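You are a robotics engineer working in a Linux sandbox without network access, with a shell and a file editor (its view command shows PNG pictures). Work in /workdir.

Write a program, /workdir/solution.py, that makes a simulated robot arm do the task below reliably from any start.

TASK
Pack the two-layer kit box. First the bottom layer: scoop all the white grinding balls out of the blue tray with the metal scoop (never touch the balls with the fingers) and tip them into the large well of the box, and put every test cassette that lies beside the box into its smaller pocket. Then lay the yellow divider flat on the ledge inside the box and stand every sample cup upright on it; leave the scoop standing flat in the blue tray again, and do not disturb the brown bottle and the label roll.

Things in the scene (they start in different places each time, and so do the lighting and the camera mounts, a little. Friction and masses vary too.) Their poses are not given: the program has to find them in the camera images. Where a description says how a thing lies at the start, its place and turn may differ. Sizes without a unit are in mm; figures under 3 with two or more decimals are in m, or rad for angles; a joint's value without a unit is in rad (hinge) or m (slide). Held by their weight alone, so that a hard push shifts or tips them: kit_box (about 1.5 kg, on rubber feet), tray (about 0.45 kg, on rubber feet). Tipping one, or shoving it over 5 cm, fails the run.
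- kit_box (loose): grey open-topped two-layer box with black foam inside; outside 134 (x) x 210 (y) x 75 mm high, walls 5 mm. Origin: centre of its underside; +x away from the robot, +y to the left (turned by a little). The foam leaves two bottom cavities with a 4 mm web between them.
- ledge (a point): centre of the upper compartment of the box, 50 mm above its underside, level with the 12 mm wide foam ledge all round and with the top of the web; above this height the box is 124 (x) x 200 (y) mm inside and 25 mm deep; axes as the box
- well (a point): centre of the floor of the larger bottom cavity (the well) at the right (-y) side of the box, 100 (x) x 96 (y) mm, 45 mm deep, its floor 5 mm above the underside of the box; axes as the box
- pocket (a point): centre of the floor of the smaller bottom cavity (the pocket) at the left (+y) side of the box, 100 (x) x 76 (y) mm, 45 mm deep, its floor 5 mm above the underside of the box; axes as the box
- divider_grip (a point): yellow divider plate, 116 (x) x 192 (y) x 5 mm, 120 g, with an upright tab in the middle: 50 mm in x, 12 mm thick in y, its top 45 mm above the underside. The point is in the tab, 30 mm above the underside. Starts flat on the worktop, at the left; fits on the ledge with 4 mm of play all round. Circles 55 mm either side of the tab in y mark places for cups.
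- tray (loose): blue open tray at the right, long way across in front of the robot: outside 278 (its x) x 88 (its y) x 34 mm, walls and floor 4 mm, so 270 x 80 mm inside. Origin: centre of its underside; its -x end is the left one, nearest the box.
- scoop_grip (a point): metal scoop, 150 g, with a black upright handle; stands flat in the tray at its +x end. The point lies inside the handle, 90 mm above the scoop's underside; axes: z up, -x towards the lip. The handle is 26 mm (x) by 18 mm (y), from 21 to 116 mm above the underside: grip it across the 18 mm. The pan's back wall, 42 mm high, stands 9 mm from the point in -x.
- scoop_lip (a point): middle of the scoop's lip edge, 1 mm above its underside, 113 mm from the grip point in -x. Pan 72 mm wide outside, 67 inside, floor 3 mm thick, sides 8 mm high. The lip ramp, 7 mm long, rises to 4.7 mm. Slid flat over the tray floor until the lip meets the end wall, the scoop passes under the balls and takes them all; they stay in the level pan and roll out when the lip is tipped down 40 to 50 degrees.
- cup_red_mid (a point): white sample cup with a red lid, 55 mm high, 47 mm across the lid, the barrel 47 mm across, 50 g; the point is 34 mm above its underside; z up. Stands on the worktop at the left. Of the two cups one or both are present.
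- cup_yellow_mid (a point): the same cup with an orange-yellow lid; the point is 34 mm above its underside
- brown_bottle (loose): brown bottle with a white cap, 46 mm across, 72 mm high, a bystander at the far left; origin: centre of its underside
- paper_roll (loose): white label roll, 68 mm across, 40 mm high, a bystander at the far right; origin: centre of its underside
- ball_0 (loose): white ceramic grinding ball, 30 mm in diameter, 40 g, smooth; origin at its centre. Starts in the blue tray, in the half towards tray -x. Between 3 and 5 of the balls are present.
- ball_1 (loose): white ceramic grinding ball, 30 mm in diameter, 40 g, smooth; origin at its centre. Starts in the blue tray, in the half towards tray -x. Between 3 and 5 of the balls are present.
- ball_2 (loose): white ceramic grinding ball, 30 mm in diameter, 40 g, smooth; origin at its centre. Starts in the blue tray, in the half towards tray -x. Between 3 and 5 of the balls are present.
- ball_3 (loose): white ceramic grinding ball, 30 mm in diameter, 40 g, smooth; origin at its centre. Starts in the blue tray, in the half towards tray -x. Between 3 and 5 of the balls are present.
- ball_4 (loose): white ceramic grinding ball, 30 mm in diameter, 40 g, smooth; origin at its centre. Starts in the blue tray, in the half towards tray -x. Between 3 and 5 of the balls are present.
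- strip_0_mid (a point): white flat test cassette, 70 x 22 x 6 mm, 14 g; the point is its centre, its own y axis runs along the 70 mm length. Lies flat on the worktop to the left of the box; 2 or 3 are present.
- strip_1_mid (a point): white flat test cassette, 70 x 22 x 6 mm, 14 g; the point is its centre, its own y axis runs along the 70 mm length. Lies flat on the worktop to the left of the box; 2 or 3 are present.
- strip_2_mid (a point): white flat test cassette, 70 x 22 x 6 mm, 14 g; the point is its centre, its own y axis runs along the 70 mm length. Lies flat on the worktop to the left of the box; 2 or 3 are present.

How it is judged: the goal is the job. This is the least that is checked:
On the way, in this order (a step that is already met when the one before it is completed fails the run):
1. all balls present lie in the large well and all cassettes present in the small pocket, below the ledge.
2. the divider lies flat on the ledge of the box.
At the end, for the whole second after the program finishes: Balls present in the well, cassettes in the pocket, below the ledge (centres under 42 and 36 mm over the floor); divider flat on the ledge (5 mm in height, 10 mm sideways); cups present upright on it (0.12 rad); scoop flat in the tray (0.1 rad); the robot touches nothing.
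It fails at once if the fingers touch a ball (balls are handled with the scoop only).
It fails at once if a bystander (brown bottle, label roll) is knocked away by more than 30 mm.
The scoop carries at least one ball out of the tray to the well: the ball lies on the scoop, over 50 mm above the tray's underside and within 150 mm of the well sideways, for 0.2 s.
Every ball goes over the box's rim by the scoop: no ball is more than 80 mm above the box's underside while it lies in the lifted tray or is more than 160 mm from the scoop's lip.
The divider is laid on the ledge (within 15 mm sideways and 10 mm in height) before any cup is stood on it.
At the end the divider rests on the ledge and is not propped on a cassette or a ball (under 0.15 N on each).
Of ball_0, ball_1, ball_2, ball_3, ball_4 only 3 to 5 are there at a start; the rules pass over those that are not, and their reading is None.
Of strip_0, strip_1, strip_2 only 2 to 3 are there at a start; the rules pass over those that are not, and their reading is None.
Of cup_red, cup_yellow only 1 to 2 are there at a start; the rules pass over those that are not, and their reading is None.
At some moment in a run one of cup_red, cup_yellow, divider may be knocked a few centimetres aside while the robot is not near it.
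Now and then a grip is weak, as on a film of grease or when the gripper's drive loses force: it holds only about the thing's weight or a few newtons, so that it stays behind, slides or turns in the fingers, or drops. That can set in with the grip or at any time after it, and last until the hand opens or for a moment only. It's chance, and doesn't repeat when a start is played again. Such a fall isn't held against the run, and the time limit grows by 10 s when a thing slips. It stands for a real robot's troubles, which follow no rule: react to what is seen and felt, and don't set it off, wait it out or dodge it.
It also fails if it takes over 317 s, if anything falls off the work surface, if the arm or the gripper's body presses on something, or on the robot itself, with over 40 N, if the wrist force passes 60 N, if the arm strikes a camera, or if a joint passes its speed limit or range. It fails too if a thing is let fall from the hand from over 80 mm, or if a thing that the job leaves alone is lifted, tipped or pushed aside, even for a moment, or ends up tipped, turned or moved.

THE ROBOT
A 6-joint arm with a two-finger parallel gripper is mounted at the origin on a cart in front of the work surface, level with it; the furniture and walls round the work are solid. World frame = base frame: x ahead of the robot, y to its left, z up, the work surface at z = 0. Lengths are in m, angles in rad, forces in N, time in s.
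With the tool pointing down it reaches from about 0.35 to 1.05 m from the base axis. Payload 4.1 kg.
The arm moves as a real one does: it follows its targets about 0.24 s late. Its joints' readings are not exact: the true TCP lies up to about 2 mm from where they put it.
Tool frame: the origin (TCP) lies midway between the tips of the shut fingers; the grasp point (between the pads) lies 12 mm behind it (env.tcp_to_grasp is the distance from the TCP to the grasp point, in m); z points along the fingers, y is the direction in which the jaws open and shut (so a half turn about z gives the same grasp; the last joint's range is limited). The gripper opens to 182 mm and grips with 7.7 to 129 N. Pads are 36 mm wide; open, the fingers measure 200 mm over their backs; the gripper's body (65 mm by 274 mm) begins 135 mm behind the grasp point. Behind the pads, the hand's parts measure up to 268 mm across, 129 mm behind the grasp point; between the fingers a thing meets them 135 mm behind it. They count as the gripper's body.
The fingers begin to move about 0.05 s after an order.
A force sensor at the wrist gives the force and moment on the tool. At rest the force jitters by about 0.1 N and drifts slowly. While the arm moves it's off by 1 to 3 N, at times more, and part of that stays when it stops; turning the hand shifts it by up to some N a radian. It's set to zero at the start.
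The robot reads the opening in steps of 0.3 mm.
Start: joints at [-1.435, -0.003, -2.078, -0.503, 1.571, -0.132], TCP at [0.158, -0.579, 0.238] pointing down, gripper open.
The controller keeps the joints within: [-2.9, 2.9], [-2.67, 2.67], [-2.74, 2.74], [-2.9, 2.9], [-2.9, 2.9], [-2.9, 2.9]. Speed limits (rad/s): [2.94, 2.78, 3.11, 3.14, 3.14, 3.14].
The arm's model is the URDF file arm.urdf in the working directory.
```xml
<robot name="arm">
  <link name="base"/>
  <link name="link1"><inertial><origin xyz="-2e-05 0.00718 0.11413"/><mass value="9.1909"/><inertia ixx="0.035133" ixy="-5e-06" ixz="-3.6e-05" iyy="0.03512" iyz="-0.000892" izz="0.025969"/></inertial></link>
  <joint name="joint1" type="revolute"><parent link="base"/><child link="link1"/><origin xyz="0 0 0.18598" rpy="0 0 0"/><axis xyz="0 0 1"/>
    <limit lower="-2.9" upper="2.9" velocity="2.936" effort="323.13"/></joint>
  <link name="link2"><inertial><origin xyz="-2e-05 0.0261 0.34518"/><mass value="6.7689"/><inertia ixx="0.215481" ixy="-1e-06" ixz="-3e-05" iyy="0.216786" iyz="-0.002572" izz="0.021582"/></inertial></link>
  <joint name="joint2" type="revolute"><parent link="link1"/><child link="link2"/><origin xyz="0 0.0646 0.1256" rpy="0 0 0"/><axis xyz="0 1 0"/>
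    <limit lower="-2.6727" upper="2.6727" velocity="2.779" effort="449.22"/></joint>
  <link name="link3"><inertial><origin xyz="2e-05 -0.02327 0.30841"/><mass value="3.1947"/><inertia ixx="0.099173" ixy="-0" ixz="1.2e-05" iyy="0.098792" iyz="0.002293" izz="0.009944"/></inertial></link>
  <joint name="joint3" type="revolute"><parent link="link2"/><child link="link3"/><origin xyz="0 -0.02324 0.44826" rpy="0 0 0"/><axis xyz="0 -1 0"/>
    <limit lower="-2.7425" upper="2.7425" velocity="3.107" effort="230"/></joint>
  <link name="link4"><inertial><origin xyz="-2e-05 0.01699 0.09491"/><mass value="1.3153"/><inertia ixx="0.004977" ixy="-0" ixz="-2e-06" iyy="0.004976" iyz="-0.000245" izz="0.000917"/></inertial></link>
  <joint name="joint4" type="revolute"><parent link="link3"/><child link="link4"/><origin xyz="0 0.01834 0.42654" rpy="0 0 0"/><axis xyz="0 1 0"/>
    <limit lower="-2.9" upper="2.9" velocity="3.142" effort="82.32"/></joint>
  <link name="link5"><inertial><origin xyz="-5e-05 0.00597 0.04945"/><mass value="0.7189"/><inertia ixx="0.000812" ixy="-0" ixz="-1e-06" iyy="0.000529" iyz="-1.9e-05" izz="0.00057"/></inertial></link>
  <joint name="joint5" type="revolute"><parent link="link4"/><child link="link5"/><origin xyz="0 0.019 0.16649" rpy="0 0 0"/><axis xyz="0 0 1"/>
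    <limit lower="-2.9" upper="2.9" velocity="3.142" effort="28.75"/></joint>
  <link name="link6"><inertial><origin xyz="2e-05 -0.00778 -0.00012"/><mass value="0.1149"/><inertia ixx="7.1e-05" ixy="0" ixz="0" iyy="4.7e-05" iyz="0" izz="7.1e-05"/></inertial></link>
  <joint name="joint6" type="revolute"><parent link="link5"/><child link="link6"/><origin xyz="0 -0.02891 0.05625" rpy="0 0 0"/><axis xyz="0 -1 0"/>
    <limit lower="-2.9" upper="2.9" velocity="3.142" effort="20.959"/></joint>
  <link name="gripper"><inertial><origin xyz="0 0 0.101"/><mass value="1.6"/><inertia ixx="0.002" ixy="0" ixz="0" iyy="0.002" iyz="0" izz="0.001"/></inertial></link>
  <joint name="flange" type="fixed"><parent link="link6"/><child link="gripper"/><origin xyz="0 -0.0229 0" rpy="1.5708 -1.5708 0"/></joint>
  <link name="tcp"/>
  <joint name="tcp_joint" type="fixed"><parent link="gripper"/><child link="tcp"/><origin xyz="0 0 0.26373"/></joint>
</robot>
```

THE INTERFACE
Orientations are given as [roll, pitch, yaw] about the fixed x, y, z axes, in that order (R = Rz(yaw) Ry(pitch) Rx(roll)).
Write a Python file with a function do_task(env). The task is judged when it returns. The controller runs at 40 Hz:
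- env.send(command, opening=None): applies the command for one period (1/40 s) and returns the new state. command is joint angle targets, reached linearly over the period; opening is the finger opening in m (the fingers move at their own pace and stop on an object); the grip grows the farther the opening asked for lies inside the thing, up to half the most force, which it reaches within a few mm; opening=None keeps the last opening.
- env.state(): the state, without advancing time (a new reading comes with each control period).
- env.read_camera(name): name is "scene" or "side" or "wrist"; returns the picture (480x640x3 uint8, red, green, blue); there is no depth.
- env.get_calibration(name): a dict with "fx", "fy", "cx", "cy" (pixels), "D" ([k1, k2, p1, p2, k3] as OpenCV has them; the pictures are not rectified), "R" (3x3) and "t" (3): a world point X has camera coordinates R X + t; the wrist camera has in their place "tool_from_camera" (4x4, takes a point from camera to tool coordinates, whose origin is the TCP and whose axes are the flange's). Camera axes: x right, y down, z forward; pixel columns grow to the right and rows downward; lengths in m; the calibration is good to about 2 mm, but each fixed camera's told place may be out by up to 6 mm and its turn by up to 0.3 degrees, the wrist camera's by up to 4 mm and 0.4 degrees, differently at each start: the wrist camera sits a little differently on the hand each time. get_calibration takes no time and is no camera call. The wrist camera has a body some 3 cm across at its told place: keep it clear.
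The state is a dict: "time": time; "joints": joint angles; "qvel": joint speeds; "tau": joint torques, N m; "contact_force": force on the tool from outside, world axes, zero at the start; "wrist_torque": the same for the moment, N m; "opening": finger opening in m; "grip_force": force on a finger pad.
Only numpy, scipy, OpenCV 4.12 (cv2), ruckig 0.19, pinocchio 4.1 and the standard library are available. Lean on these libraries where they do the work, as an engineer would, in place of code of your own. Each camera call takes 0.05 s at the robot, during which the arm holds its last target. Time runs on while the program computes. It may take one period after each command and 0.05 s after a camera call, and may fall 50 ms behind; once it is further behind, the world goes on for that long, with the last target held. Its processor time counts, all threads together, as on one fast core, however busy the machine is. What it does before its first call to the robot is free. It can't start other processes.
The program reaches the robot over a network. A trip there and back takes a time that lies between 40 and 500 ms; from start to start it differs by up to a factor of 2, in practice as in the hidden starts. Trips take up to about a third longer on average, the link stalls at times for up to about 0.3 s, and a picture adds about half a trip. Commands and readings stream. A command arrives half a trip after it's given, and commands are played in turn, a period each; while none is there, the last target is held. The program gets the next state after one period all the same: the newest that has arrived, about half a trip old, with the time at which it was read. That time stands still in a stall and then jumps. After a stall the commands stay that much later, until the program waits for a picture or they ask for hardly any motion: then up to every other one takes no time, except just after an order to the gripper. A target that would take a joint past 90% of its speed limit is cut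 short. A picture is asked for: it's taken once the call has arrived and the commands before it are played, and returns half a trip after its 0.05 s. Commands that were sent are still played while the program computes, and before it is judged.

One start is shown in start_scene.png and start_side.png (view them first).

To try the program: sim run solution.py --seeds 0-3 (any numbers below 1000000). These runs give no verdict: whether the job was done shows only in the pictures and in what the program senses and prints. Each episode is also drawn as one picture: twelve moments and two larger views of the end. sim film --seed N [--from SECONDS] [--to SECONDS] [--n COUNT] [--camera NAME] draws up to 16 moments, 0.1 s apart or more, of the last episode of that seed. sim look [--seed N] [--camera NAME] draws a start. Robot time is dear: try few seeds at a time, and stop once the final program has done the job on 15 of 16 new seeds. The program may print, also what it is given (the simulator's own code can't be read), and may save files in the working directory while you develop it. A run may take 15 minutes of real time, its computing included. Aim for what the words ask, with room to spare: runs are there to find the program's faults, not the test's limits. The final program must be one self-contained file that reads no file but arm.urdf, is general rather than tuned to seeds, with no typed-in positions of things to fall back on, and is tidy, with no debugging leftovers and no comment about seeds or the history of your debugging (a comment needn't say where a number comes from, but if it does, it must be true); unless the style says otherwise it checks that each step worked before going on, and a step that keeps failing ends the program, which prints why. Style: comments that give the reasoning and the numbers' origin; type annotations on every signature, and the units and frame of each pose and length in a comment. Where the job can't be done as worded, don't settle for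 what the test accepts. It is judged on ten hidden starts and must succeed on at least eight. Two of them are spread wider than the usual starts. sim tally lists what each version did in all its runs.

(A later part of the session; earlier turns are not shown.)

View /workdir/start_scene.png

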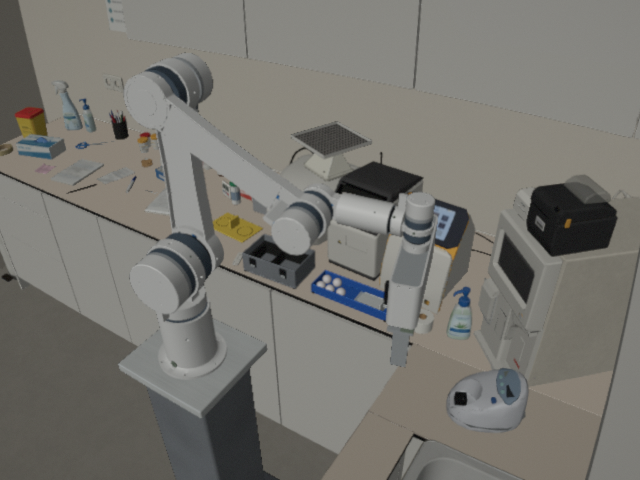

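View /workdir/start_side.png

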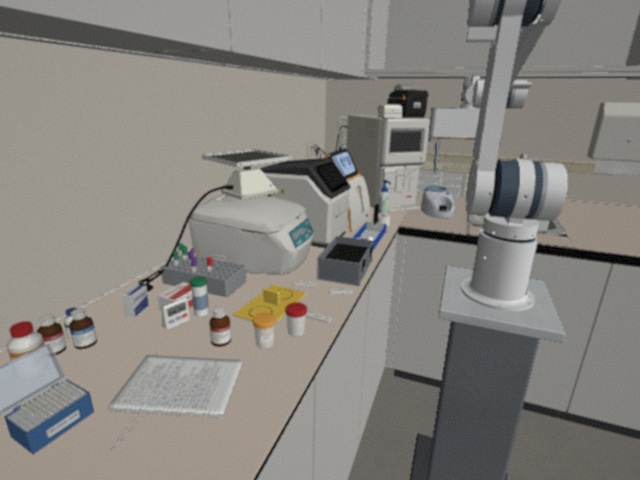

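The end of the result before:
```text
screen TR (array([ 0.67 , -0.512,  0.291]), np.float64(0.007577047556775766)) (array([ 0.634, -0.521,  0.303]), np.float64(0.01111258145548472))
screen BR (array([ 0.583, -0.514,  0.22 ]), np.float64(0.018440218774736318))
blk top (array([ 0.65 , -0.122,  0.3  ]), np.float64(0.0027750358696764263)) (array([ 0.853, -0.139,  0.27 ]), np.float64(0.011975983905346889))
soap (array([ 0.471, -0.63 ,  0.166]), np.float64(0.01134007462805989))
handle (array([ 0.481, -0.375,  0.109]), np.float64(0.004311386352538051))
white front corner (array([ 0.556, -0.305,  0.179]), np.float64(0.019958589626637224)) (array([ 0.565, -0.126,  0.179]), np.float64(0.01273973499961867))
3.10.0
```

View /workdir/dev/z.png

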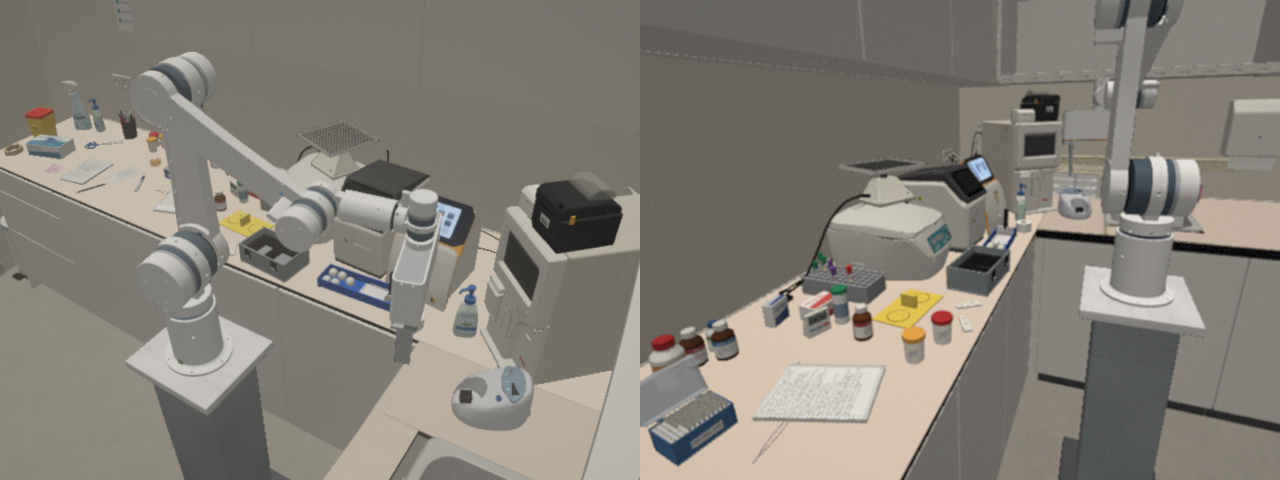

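```bash
cd /workdir; python - <<'E'
import sys; sys.path.insert(0,'dev')
from tri import *
print(yl((250,54),(100,28)), yl((425,87),(300,79)), yl((425,87),(160,45)))
E
cat > dev/lib.py <<'E'
import numpy as np, cv2, pickle, pinocchio as pin
from scipy.spatial.transform import Rotation as Rot
M=pin.buildModelFromUrdf('arm.urdf');D=M.createData();F=M.getFrameId('tcp')
def fk(q):
    pin.framesForwardKinematics(M,D,np.asarray(q,float));return D.oMf[F].homogeneous.copy()
def ik(T,q):
    q=q.copy()
    for _ in range(30):
        C=fk(q);e=np.r_[T[:3,3]-C[:3,3],pin.log3(T[:3,:3]@C[:3,:3].T)]
        if np.abs(e).max()<1e-6:break
        J=pin.computeFrameJacobian(M,D,q,F,pin.LOCAL_WORLD_ALIGNED);q+=np.linalg.solve(J,e)
    return q
def pose(x,y,z,yaw,tilt=0):
    T=np.eye(4);T[:3,:3]=Rot.from_euler('xyz',[np.pi,tilt,yaw]).as_matrix();T[:3,3]=x,y,z;return T
class A:
    def __init__(s,env): s.env=env;s.q=np.array(env.state()['joints']);s.log=[];s.shots=[]
    def send(s,q,o=None):
        s.q=q;st=s.env.send(q,o);s.log.append((q.copy(),st));return st
    def move(s,T,t):
        S=fk(s.q);w=pin.log3(T[:3,:3]@S[:3,:3].T);n=int(t*40)
        for i in range(1,n+1):
            u=i/n;u=u**3*(10-15*u+6*u*u);P=np.eye(4);P[:3,:3]=pin.exp3(w*u)@S[:3,:3];P[:3,3]=S[:3,3]+u*(T[:3,3]-S[:3,3]);s.send(ik(P,s.q))
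    def wait(s,t,o=None):
        for _ in range(int(t*40)):s.send(s.q,o)
    def shot(s,name='wrist'):
        im=s.env.read_camera(name);s.shots.append((name,im,s.env.state(),s.q.copy()))
    def save(s,f):
        pickle.dump(dict(log=s.log,shots=s.shots,cal={n:s.env.get_calibration(n) for n in('scene','side','wrist')}),open(f,'wb'))
E
cat dev/lib.py > dev/p1.py; cat >> dev/p1.py <<'E'
def do_task(env):
    a=A(env);h=np.pi/2
    a.move(pose(.40,-.30,.30,-.6),2.5)
    for p in [(.42,-.28,.27,0),(.45,-.28,.33,0,-.35),(.45,-.42,.33,0,-.35),(.45,-.12,.33,0,-.35),(.45,.1,.33,0,-.35),(.45,.08,.2,0),(.5,.37,.27,0),(.46,.3,.12,0),(.46,.3,.2,h),(.46,.3,.2,-h+.5),(.43,.05,.2,0),(.43,0,.25,h),(.43,-.3,.25,h)]:
        a.move(pose(*p),2.0);a.wait(.7);a.shot()
        if p[1]==-.28 and p[2]==.27: a.shot('scene');a.shot('side')
    a.move(pose(.43,.05,.3,0),2.5)
    for o in (0.1,0.04,0.0):
        a.wait(1.5,o);a.shot()
    a.shot('side');a.shot('scene')
    a.save('dev/p1_%d.pkl'%int(env.get_calibration('wrist')['fx']*100))
E
sim run dev/p1.py --seeds 0; ls dev
```

```text
[0.696 0.644] [0.747 0.615] [0.696 0.635]
seed 0: ran (53.05 s, 0.05 s of it while the program computed)
  peaks (forces smoothed over 0.04 s; joint_speed as a share of its limit): {'wrist_N': 1.48, 'joint_speed': 0.72}
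seed 0 drawn, picture: /workdir/pics/film_2_0.png
1 run
lib.py
p0.pkl
p0.py
p1.py
p1_52248.pkl
top.png
top.py
tri.py
z.png
```

```bash
cd /workdir; cat > dev/mont.py <<'E'
import sys,pickle,cv2,numpy as np
def mont(ims,f,cols=3):
    ims=list(ims)
    while len(ims)%cols: ims.append(ims[0]*0)
    cv2.imwrite(f,np.vstack([np.hstack(ims[i:i+cols]) for i in range(0,len(ims),cols)])[...,::-1])
if __name__=='__main__':
    d=pickle.load(open(sys.argv[1],'rb'));ims=[s[1] for s in d['shots']]
    for k in range(0,len(ims),9): mont(ims[k:k+9],'dev/m%d.png'%(k//9))
E
python dev/mont.py dev/p1_52248.pkl
```

View /workdir/dev/m0.png

View /workdir/dev/m1.png

View /workdir/pics/film_2_0.png

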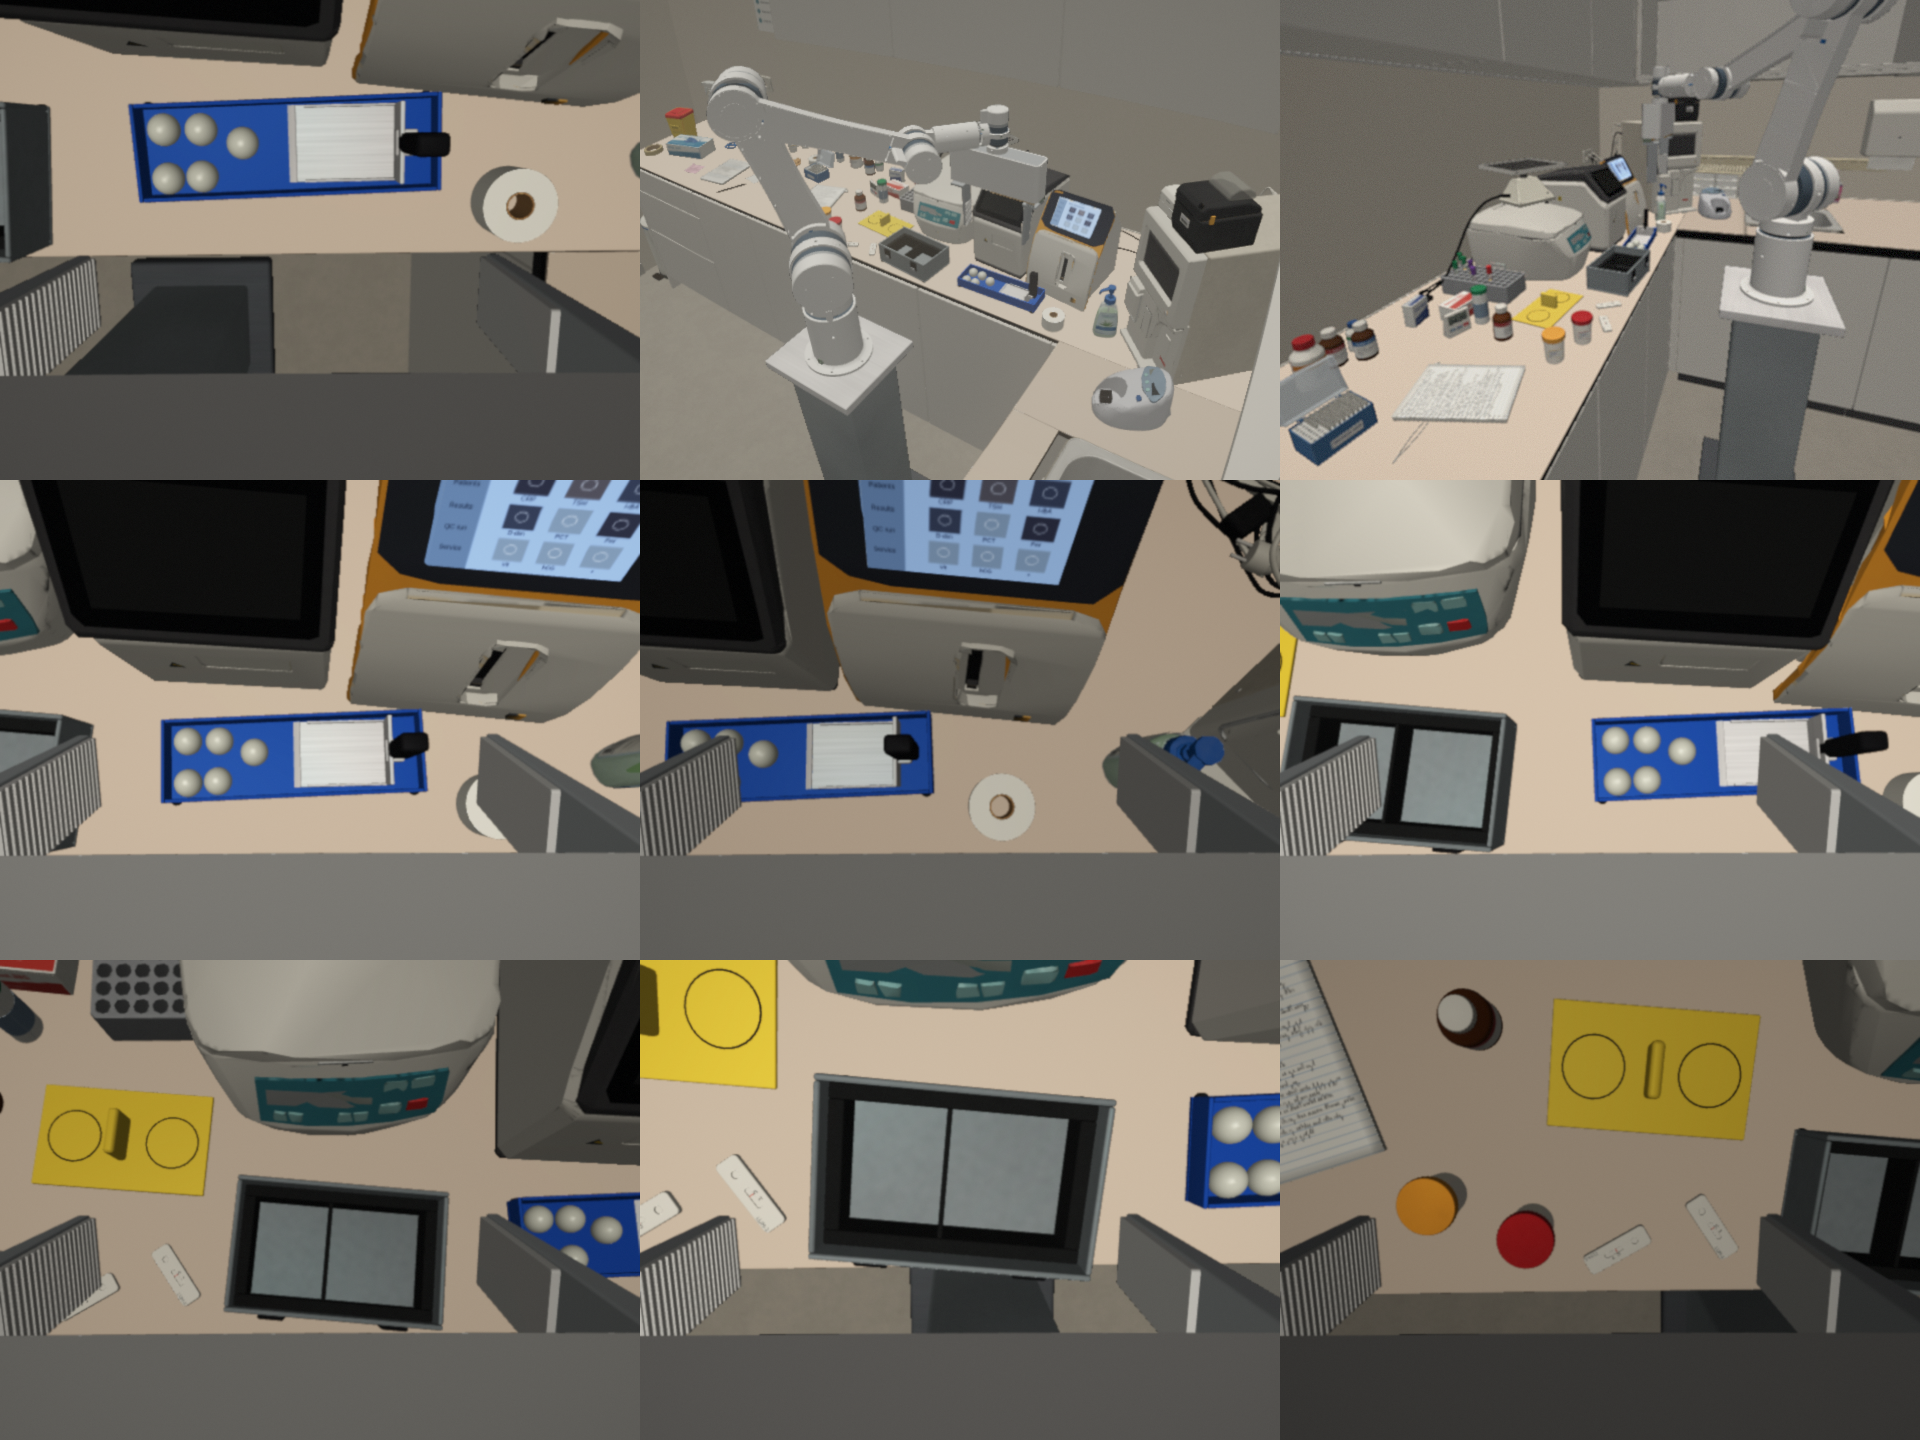

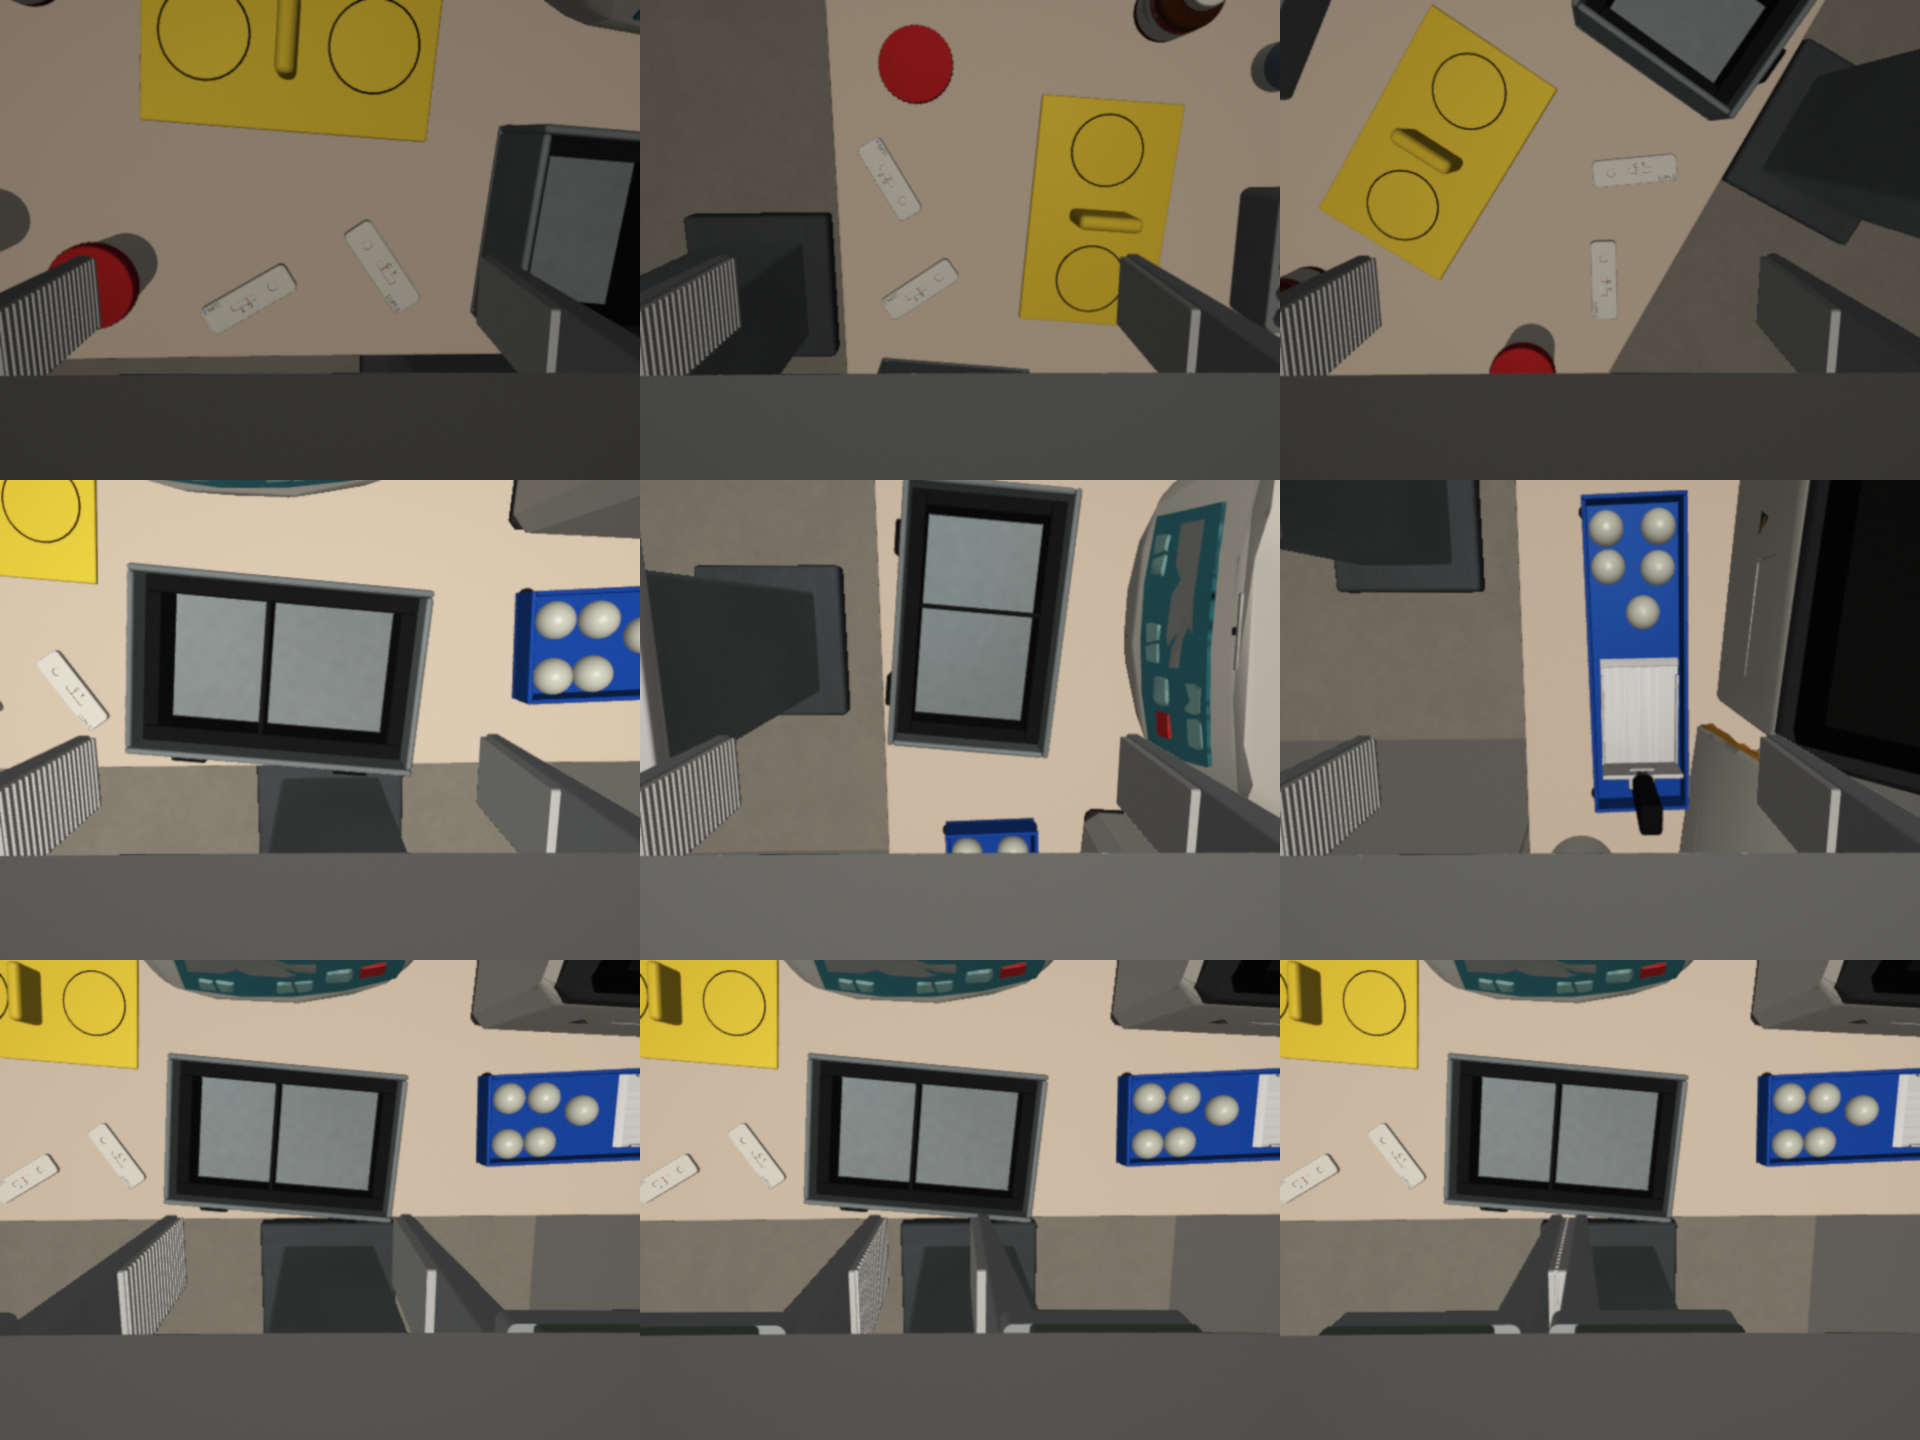

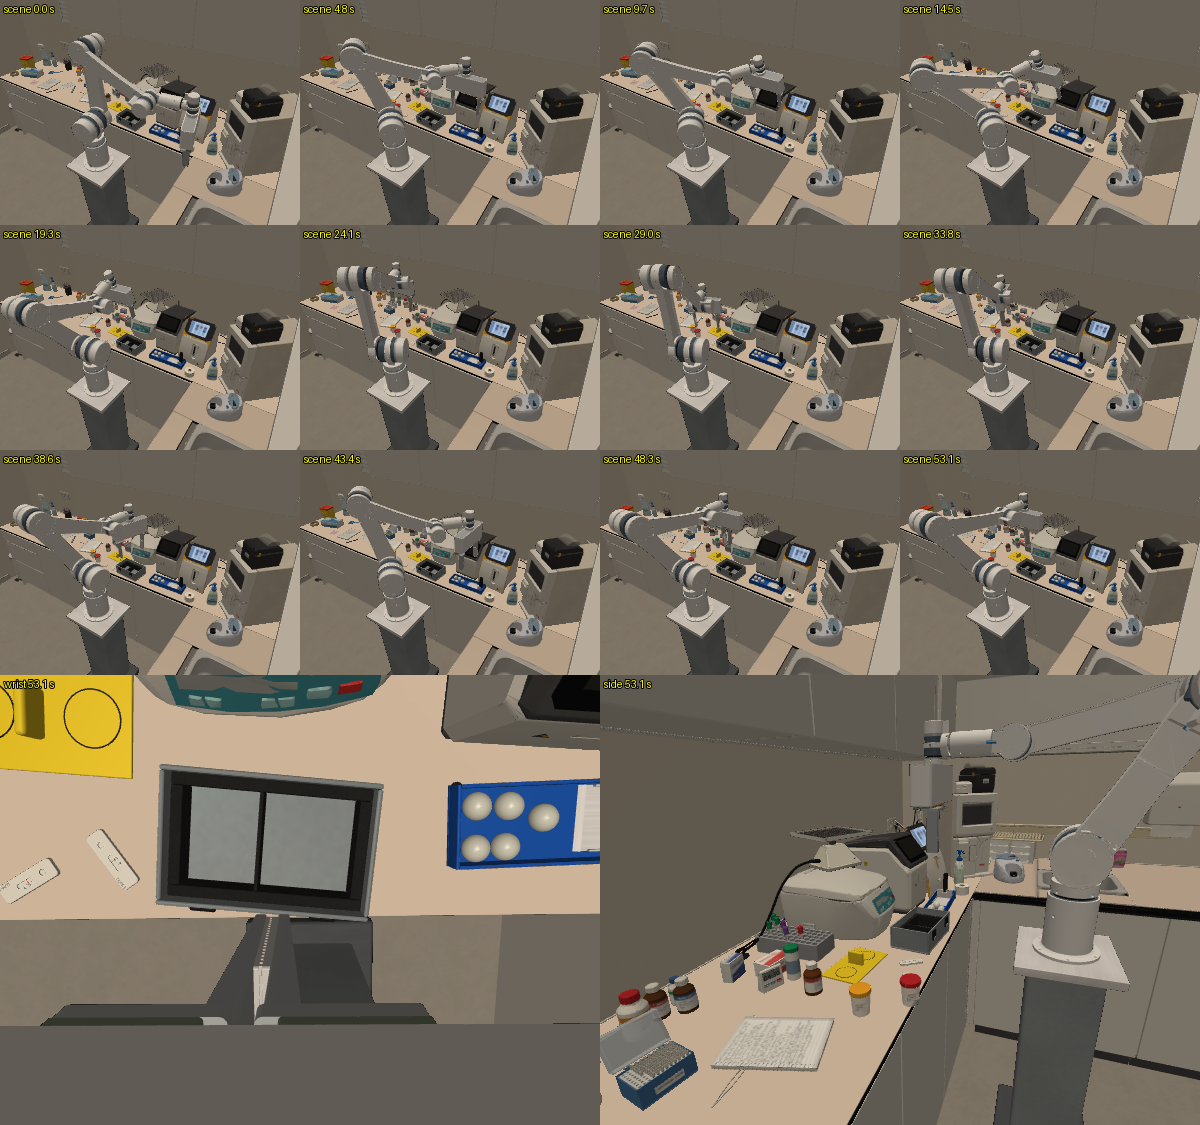

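```bash
cd /workdir; python - <<'E'
import sys; sys.path.insert(0,'dev')
from lib import *
from mont import mont
d=pickle.load(open('dev/p1_52248.pkl','rb'));S=d['shots']
g=lambda im:(255*(im/255.)**.55).astype('u1')
def grid(im):
    im=cv2.resize(g(im)[:280],None,fx=2,fy=2,interpolation=cv2.INTER_CUBIC)
    for u in range(0,640,50):cv2.putText(im,str(u),(2*u,10),0,.35,(0,255,0));cv2.line(im,(2*u,12),(2*u,18),(0,255,0))
    return im
mont([grid(S[i][1]) for i in(3,4,5)],'dev/m0.png',1)
np.set_printoptions(precision=4,suppress=True)
for s in S: print(fk(s[2]['joints'])[:3,3]-fk(s[3])[:3,3], s[2]['contact_force'],s[2]['wrist_torque'],s[2]['opening'],s[2]['time'])
L=d['log']
for q,s in L[90:215:3]: print(s['time'],fk(q)[:3,3],fk(s['joints'])[:3,3],s['contact_force'])
for q,s in L[-180:-100:3]: print(s['time'],s['opening'])
E
```

View /workdir/dev/m0.png

```text
[ 0. -0.  0.] [-2.4207 -1.1716 -0.0272] [-0.0328  0.0814  0.0191] 0.182182 5.4583
[0. 0. 0.] [-2.3498 -1.0453 -0.0873] [-0.023   0.0862  0.0086] 0.182182 5.8
[0. 0. 0.] [-2.3764 -1.0991 -0.0341] [-0.0491  0.1067  0.0134] 0.182182 6.1333
[ 0.  0. -0.] [-2.1186 -1.0256 -0.7092] [-0.0487  0.7144 -0.0043] 0.182182 9.1667
[ 0.0002 -0.0004  0.0005] [-1.7663 -0.7609 -0.7309] [-0.0374  0.6905  0.0007] 0.182182 12.2583
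[ 0. -0.  0.] [-2.0073 -1.1851 -0.6601] [-0.0345  0.6924  0.0001] 0.182182 15.3
[-0. -0. -0.] [-2.0312 -0.9362 -0.5734] [-0.0258  0.7109  0.0055] 0.182182 18.375
[0. 0. 0.] [-2.1536 -0.7071  0.2453] [-0.0193  0.0936  0.0153] 0.182182 21.425
[-0.     -0.0001  0.    ] [-2.0082 -1.0708  0.1469] [-0.0321  0.0894  0.0215] 0.182182 24.5917
[0. 0. 0.] [-2.0852 -0.6717 -0.0362] [-0.0301  0.0921  0.026 ] 0.182182 27.675
[-0.0001 -0.0001 -0.0003] [-1.3816 -3.4646 -0.0144] [-0.1363  0.0491  0.0397] 0.182182 30.7167
[ 0. -0. -0.] [-0.3941  0.2015 -0.1808] [ 0.0183  0.0127 -0.0085] 0.182182 33.75
[ 0.0001  0.0001 -0.    ] [-2.3291 -0.908   0.1155] [-0.0372  0.0953  0.0177] 0.182182 36.8083
[-0.0001  0.     -0.0001] [-1.2834 -3.2623  0.1097] [-0.1185  0.0535  0.0426] 0.182182 39.8417
[-0.  0.  0.] [-1.3249 -3.5059  0.0729] [-0.1361  0.0357  0.0305] 0.182182 42.925
[ 0.     -0.      0.0002] [-2.3645 -1.063   0.0053] [-0.0276  0.0992  0.0159] 0.10010000000000001 47.25
[ 0.     -0.      0.0002] [-2.1825 -1.2873  0.1227] [-0.0333  0.0819  0.022 ] 0.04004 49.1083
[0.     0.     0.0002] [-2.2319 -1.036   0.0742] [-0.0351  0.092   0.0141] 0.000572 50.9167
[ 0.     -0.      0.0002] [-2.1579 -1.1153  0.0543] [-0.0497  0.0806  0.0179] 0.000572 51.2667
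[ 0.     -0.      0.0002] [-2.1382 -1.1575  0.0927] [-0.041   0.1009  0.0146] 0.000572 51.6083
2.1583 [ 0.3985 -0.3018  0.2996] [ 0.3617 -0.3401  0.287 ] [-1.4217  0.3621 -0.3834]
2.25 [ 0.3995 -0.3005  0.2999] [ 0.3706 -0.3269  0.2872] [-0.981   0.4655 -0.0723]
2.3 [ 0.3999 -0.3001  0.3   ] [ 0.375  -0.321   0.2878] [-1.4024  1.3604 -0.5044]
2.4167 [ 0.4 -0.3  0.3] [ 0.3852 -0.3119  0.2923] [-0.8923  0.3222 -0.1421]
2.4583 [ 0.4 -0.3  0.3] [ 0.3883 -0.3097  0.2942] [-1.1172  0.2409 -0.2201]
2.5583 [ 0.4001 -0.2999  0.2999] [ 0.3938 -0.3055  0.2974] [-1.069   0.1038  0.4012]
2.6167 [ 0.4002 -0.2998  0.2996] [ 0.3959 -0.3036  0.2984] [-1.1228  0.0672 -0.1149]
2.7 [ 0.4005 -0.2995  0.2992] [ 0.3977 -0.3018  0.2992] [-1.3845  0.2258 -0.4764]
2.7917 [ 0.401  -0.299   0.2985] [ 0.3988 -0.3008  0.2998] [-1.3691  0.102  -0.3697]
2.85 [ 0.4016 -0.2984  0.2976] [ 0.3992 -0.3005  0.3   ] [-1.517  -0.4146 -0.1148]
2.9333 [ 0.4023 -0.2977  0.2965] [ 0.3995 -0.3003  0.3002] [-1.3279 -0.1436 -0.1788]
3.0083 [ 0.4033 -0.2967  0.2951] [ 0.3998 -0.3     0.3002] [-1.5761 -0.3395 -0.0973]
3.0583 [ 0.4043 -0.2957  0.2935] [ 0.3999 -0.2998  0.3002] [-1.1097 -0.176  -0.1211]
3.1583 [ 0.4055 -0.2945  0.2917] [ 0.4003 -0.2992  0.3002] [-1.6269 -0.4494 -0.551 ]
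3.225 [ 0.4068 -0.2932  0.2898] [ 0.4007 -0.2987  0.3002] [-1.7066 -0.6282  0.3879]
3.3167 [ 0.4081 -0.2919  0.2878] [ 0.4016 -0.298   0.2996] [-1.6393 -0.6291 -0.8967]
3.3833 [ 0.4095 -0.2905  0.2857] [ 0.4032 -0.2982  0.2997] [-1.7227 -0.3907 -0.1886]
3.4583 [ 0.4109 -0.2891  0.2836] [ 0.405  -0.2982  0.2995] [-1.7586 -0.0928  0.3867]
3.5333 [ 0.4123 -0.2877  0.2815] [ 0.4064 -0.2975  0.2984] [-1.3856 -0.172  -0.5312]
3.5917 [ 0.4137 -0.2863  0.2795] [ 0.4072 -0.2965  0.297 ] [-1.9164 -0.0633 -0.145 ]
3.6833 [ 0.4149 -0.2851  0.2776] [ 0.4086 -0.2949  0.2945] [-1.8349 -0.4225  0.0872]
3.7583 [ 0.416  -0.284   0.2759] [ 0.4099 -0.2936  0.2925] [-1.6443 -0.55    0.2772]
3.8417 [ 0.4171 -0.2829  0.2744] [ 0.4115 -0.2921  0.2903] [-1.708  -0.4349  0.1643]
3.9083 [ 0.4179 -0.2821  0.2731] [ 0.4127 -0.2909  0.2884] [-1.5654 -0.4162 -0.3746]
3.9583 [ 0.4186 -0.2814  0.272 ] [ 0.4136 -0.29    0.2871] [-2.2222 -0.2437 -0.1382]
4.0667 [ 0.4192 -0.2808  0.2712] [ 0.4155 -0.2881  0.2842] [-2.0682 -0.8166  0.6106]
4.1333 [ 0.4196 -0.2804  0.2706] [ 0.4166 -0.287   0.2826] [-1.933  -1.8871 -0.1688]
4.2083 [ 0.4198 -0.2802  0.2703] [ 0.4177 -0.2859  0.2809] [-1.6162 -0.8479  0.076 ]
4.275 [ 0.42   -0.28    0.2701] [ 0.4186 -0.285   0.2795] [-1.9005 -0.9127  0.1491]
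4.3333 [ 0.42 -0.28  0.27] [ 0.4193 -0.2843  0.2784] [-2.5373 -0.8007 -0.235 ]
4.4417 [ 0.42 -0.28  0.27] [ 0.4202 -0.2831  0.2763] [-1.9647 -1.0712  0.1059]
4.5083 [ 0.42 -0.28  0.27] [ 0.4202 -0.2821  0.2744] [-2.001  -1.0293 -0.2235]
4.5833 [ 0.42 -0.28  0.27] [ 0.42   -0.2812  0.2726] [-2.0706 -0.947  -0.3447]
4.6583 [ 0.42 -0.28  0.27] [ 0.42   -0.2807  0.2715] [-2.2531 -1.1426 -0.2724]
4.7333 [ 0.42 -0.28  0.27] [ 0.42   -0.2804  0.2709] [-2.1425 -1.0574  0.0867]
4.8083 [ 0.42 -0.28  0.27] [ 0.4201 -0.2803  0.2706] [-2.3721 -1.1622 -0.1439]
4.875 [ 0.42 -0.28  0.27] [ 0.4201 -0.2802  0.2704] [-2.2839 -1.1338 -0.137 ]
4.95 [ 0.42 -0.28  0.27] [ 0.4201 -0.2801  0.2703] [-2.2037 -0.9066 -0.1832]
5.0333 [ 0.42 -0.28  0.27] [ 0.42   -0.2801  0.2702] [-2.3131 -1.0228 -0.1671]
5.1 [ 0.42 -0.28  0.27] [ 0.42   -0.2801  0.2701] [-2.366  -1.046  -0.1786]
6.2 [ 0.42 -0.28  0.27] [ 0.42 -0.28  0.27] [-2.3243 -1.0534 -0.0022]
6.2417 [ 0.4201 -0.28    0.2702] [ 0.42 -0.28  0.27] [-2.3841 -0.9296 -0.1101]
45.45 0.182182
45.5417 0.182182
45.5583 0.182182
45.675 0.182182
45.7667 0.182182
45.8167 0.17674800000000002
45.9167 0.155012
45.975 0.140712
46.0667 0.118118
46.1417 0.104104
46.225 0.10067200000000001
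46.2667 0.100386
46.3667 0.10010000000000001
46.45 0.10010000000000001
46.5167 0.10010000000000001
46.5917 0.10010000000000001
46.6667 0.10010000000000001
46.7333 0.10010000000000001
46.8083 0.10010000000000001
46.8833 0.10010000000000001
47.275 0.10010000000000001
47.3583 0.10010000000000001
47.45 0.10010000000000001
47.5167 0.10010000000000001
47.5917 0.08980400000000001
47.6583 0.074932
47.75 0.052338
```

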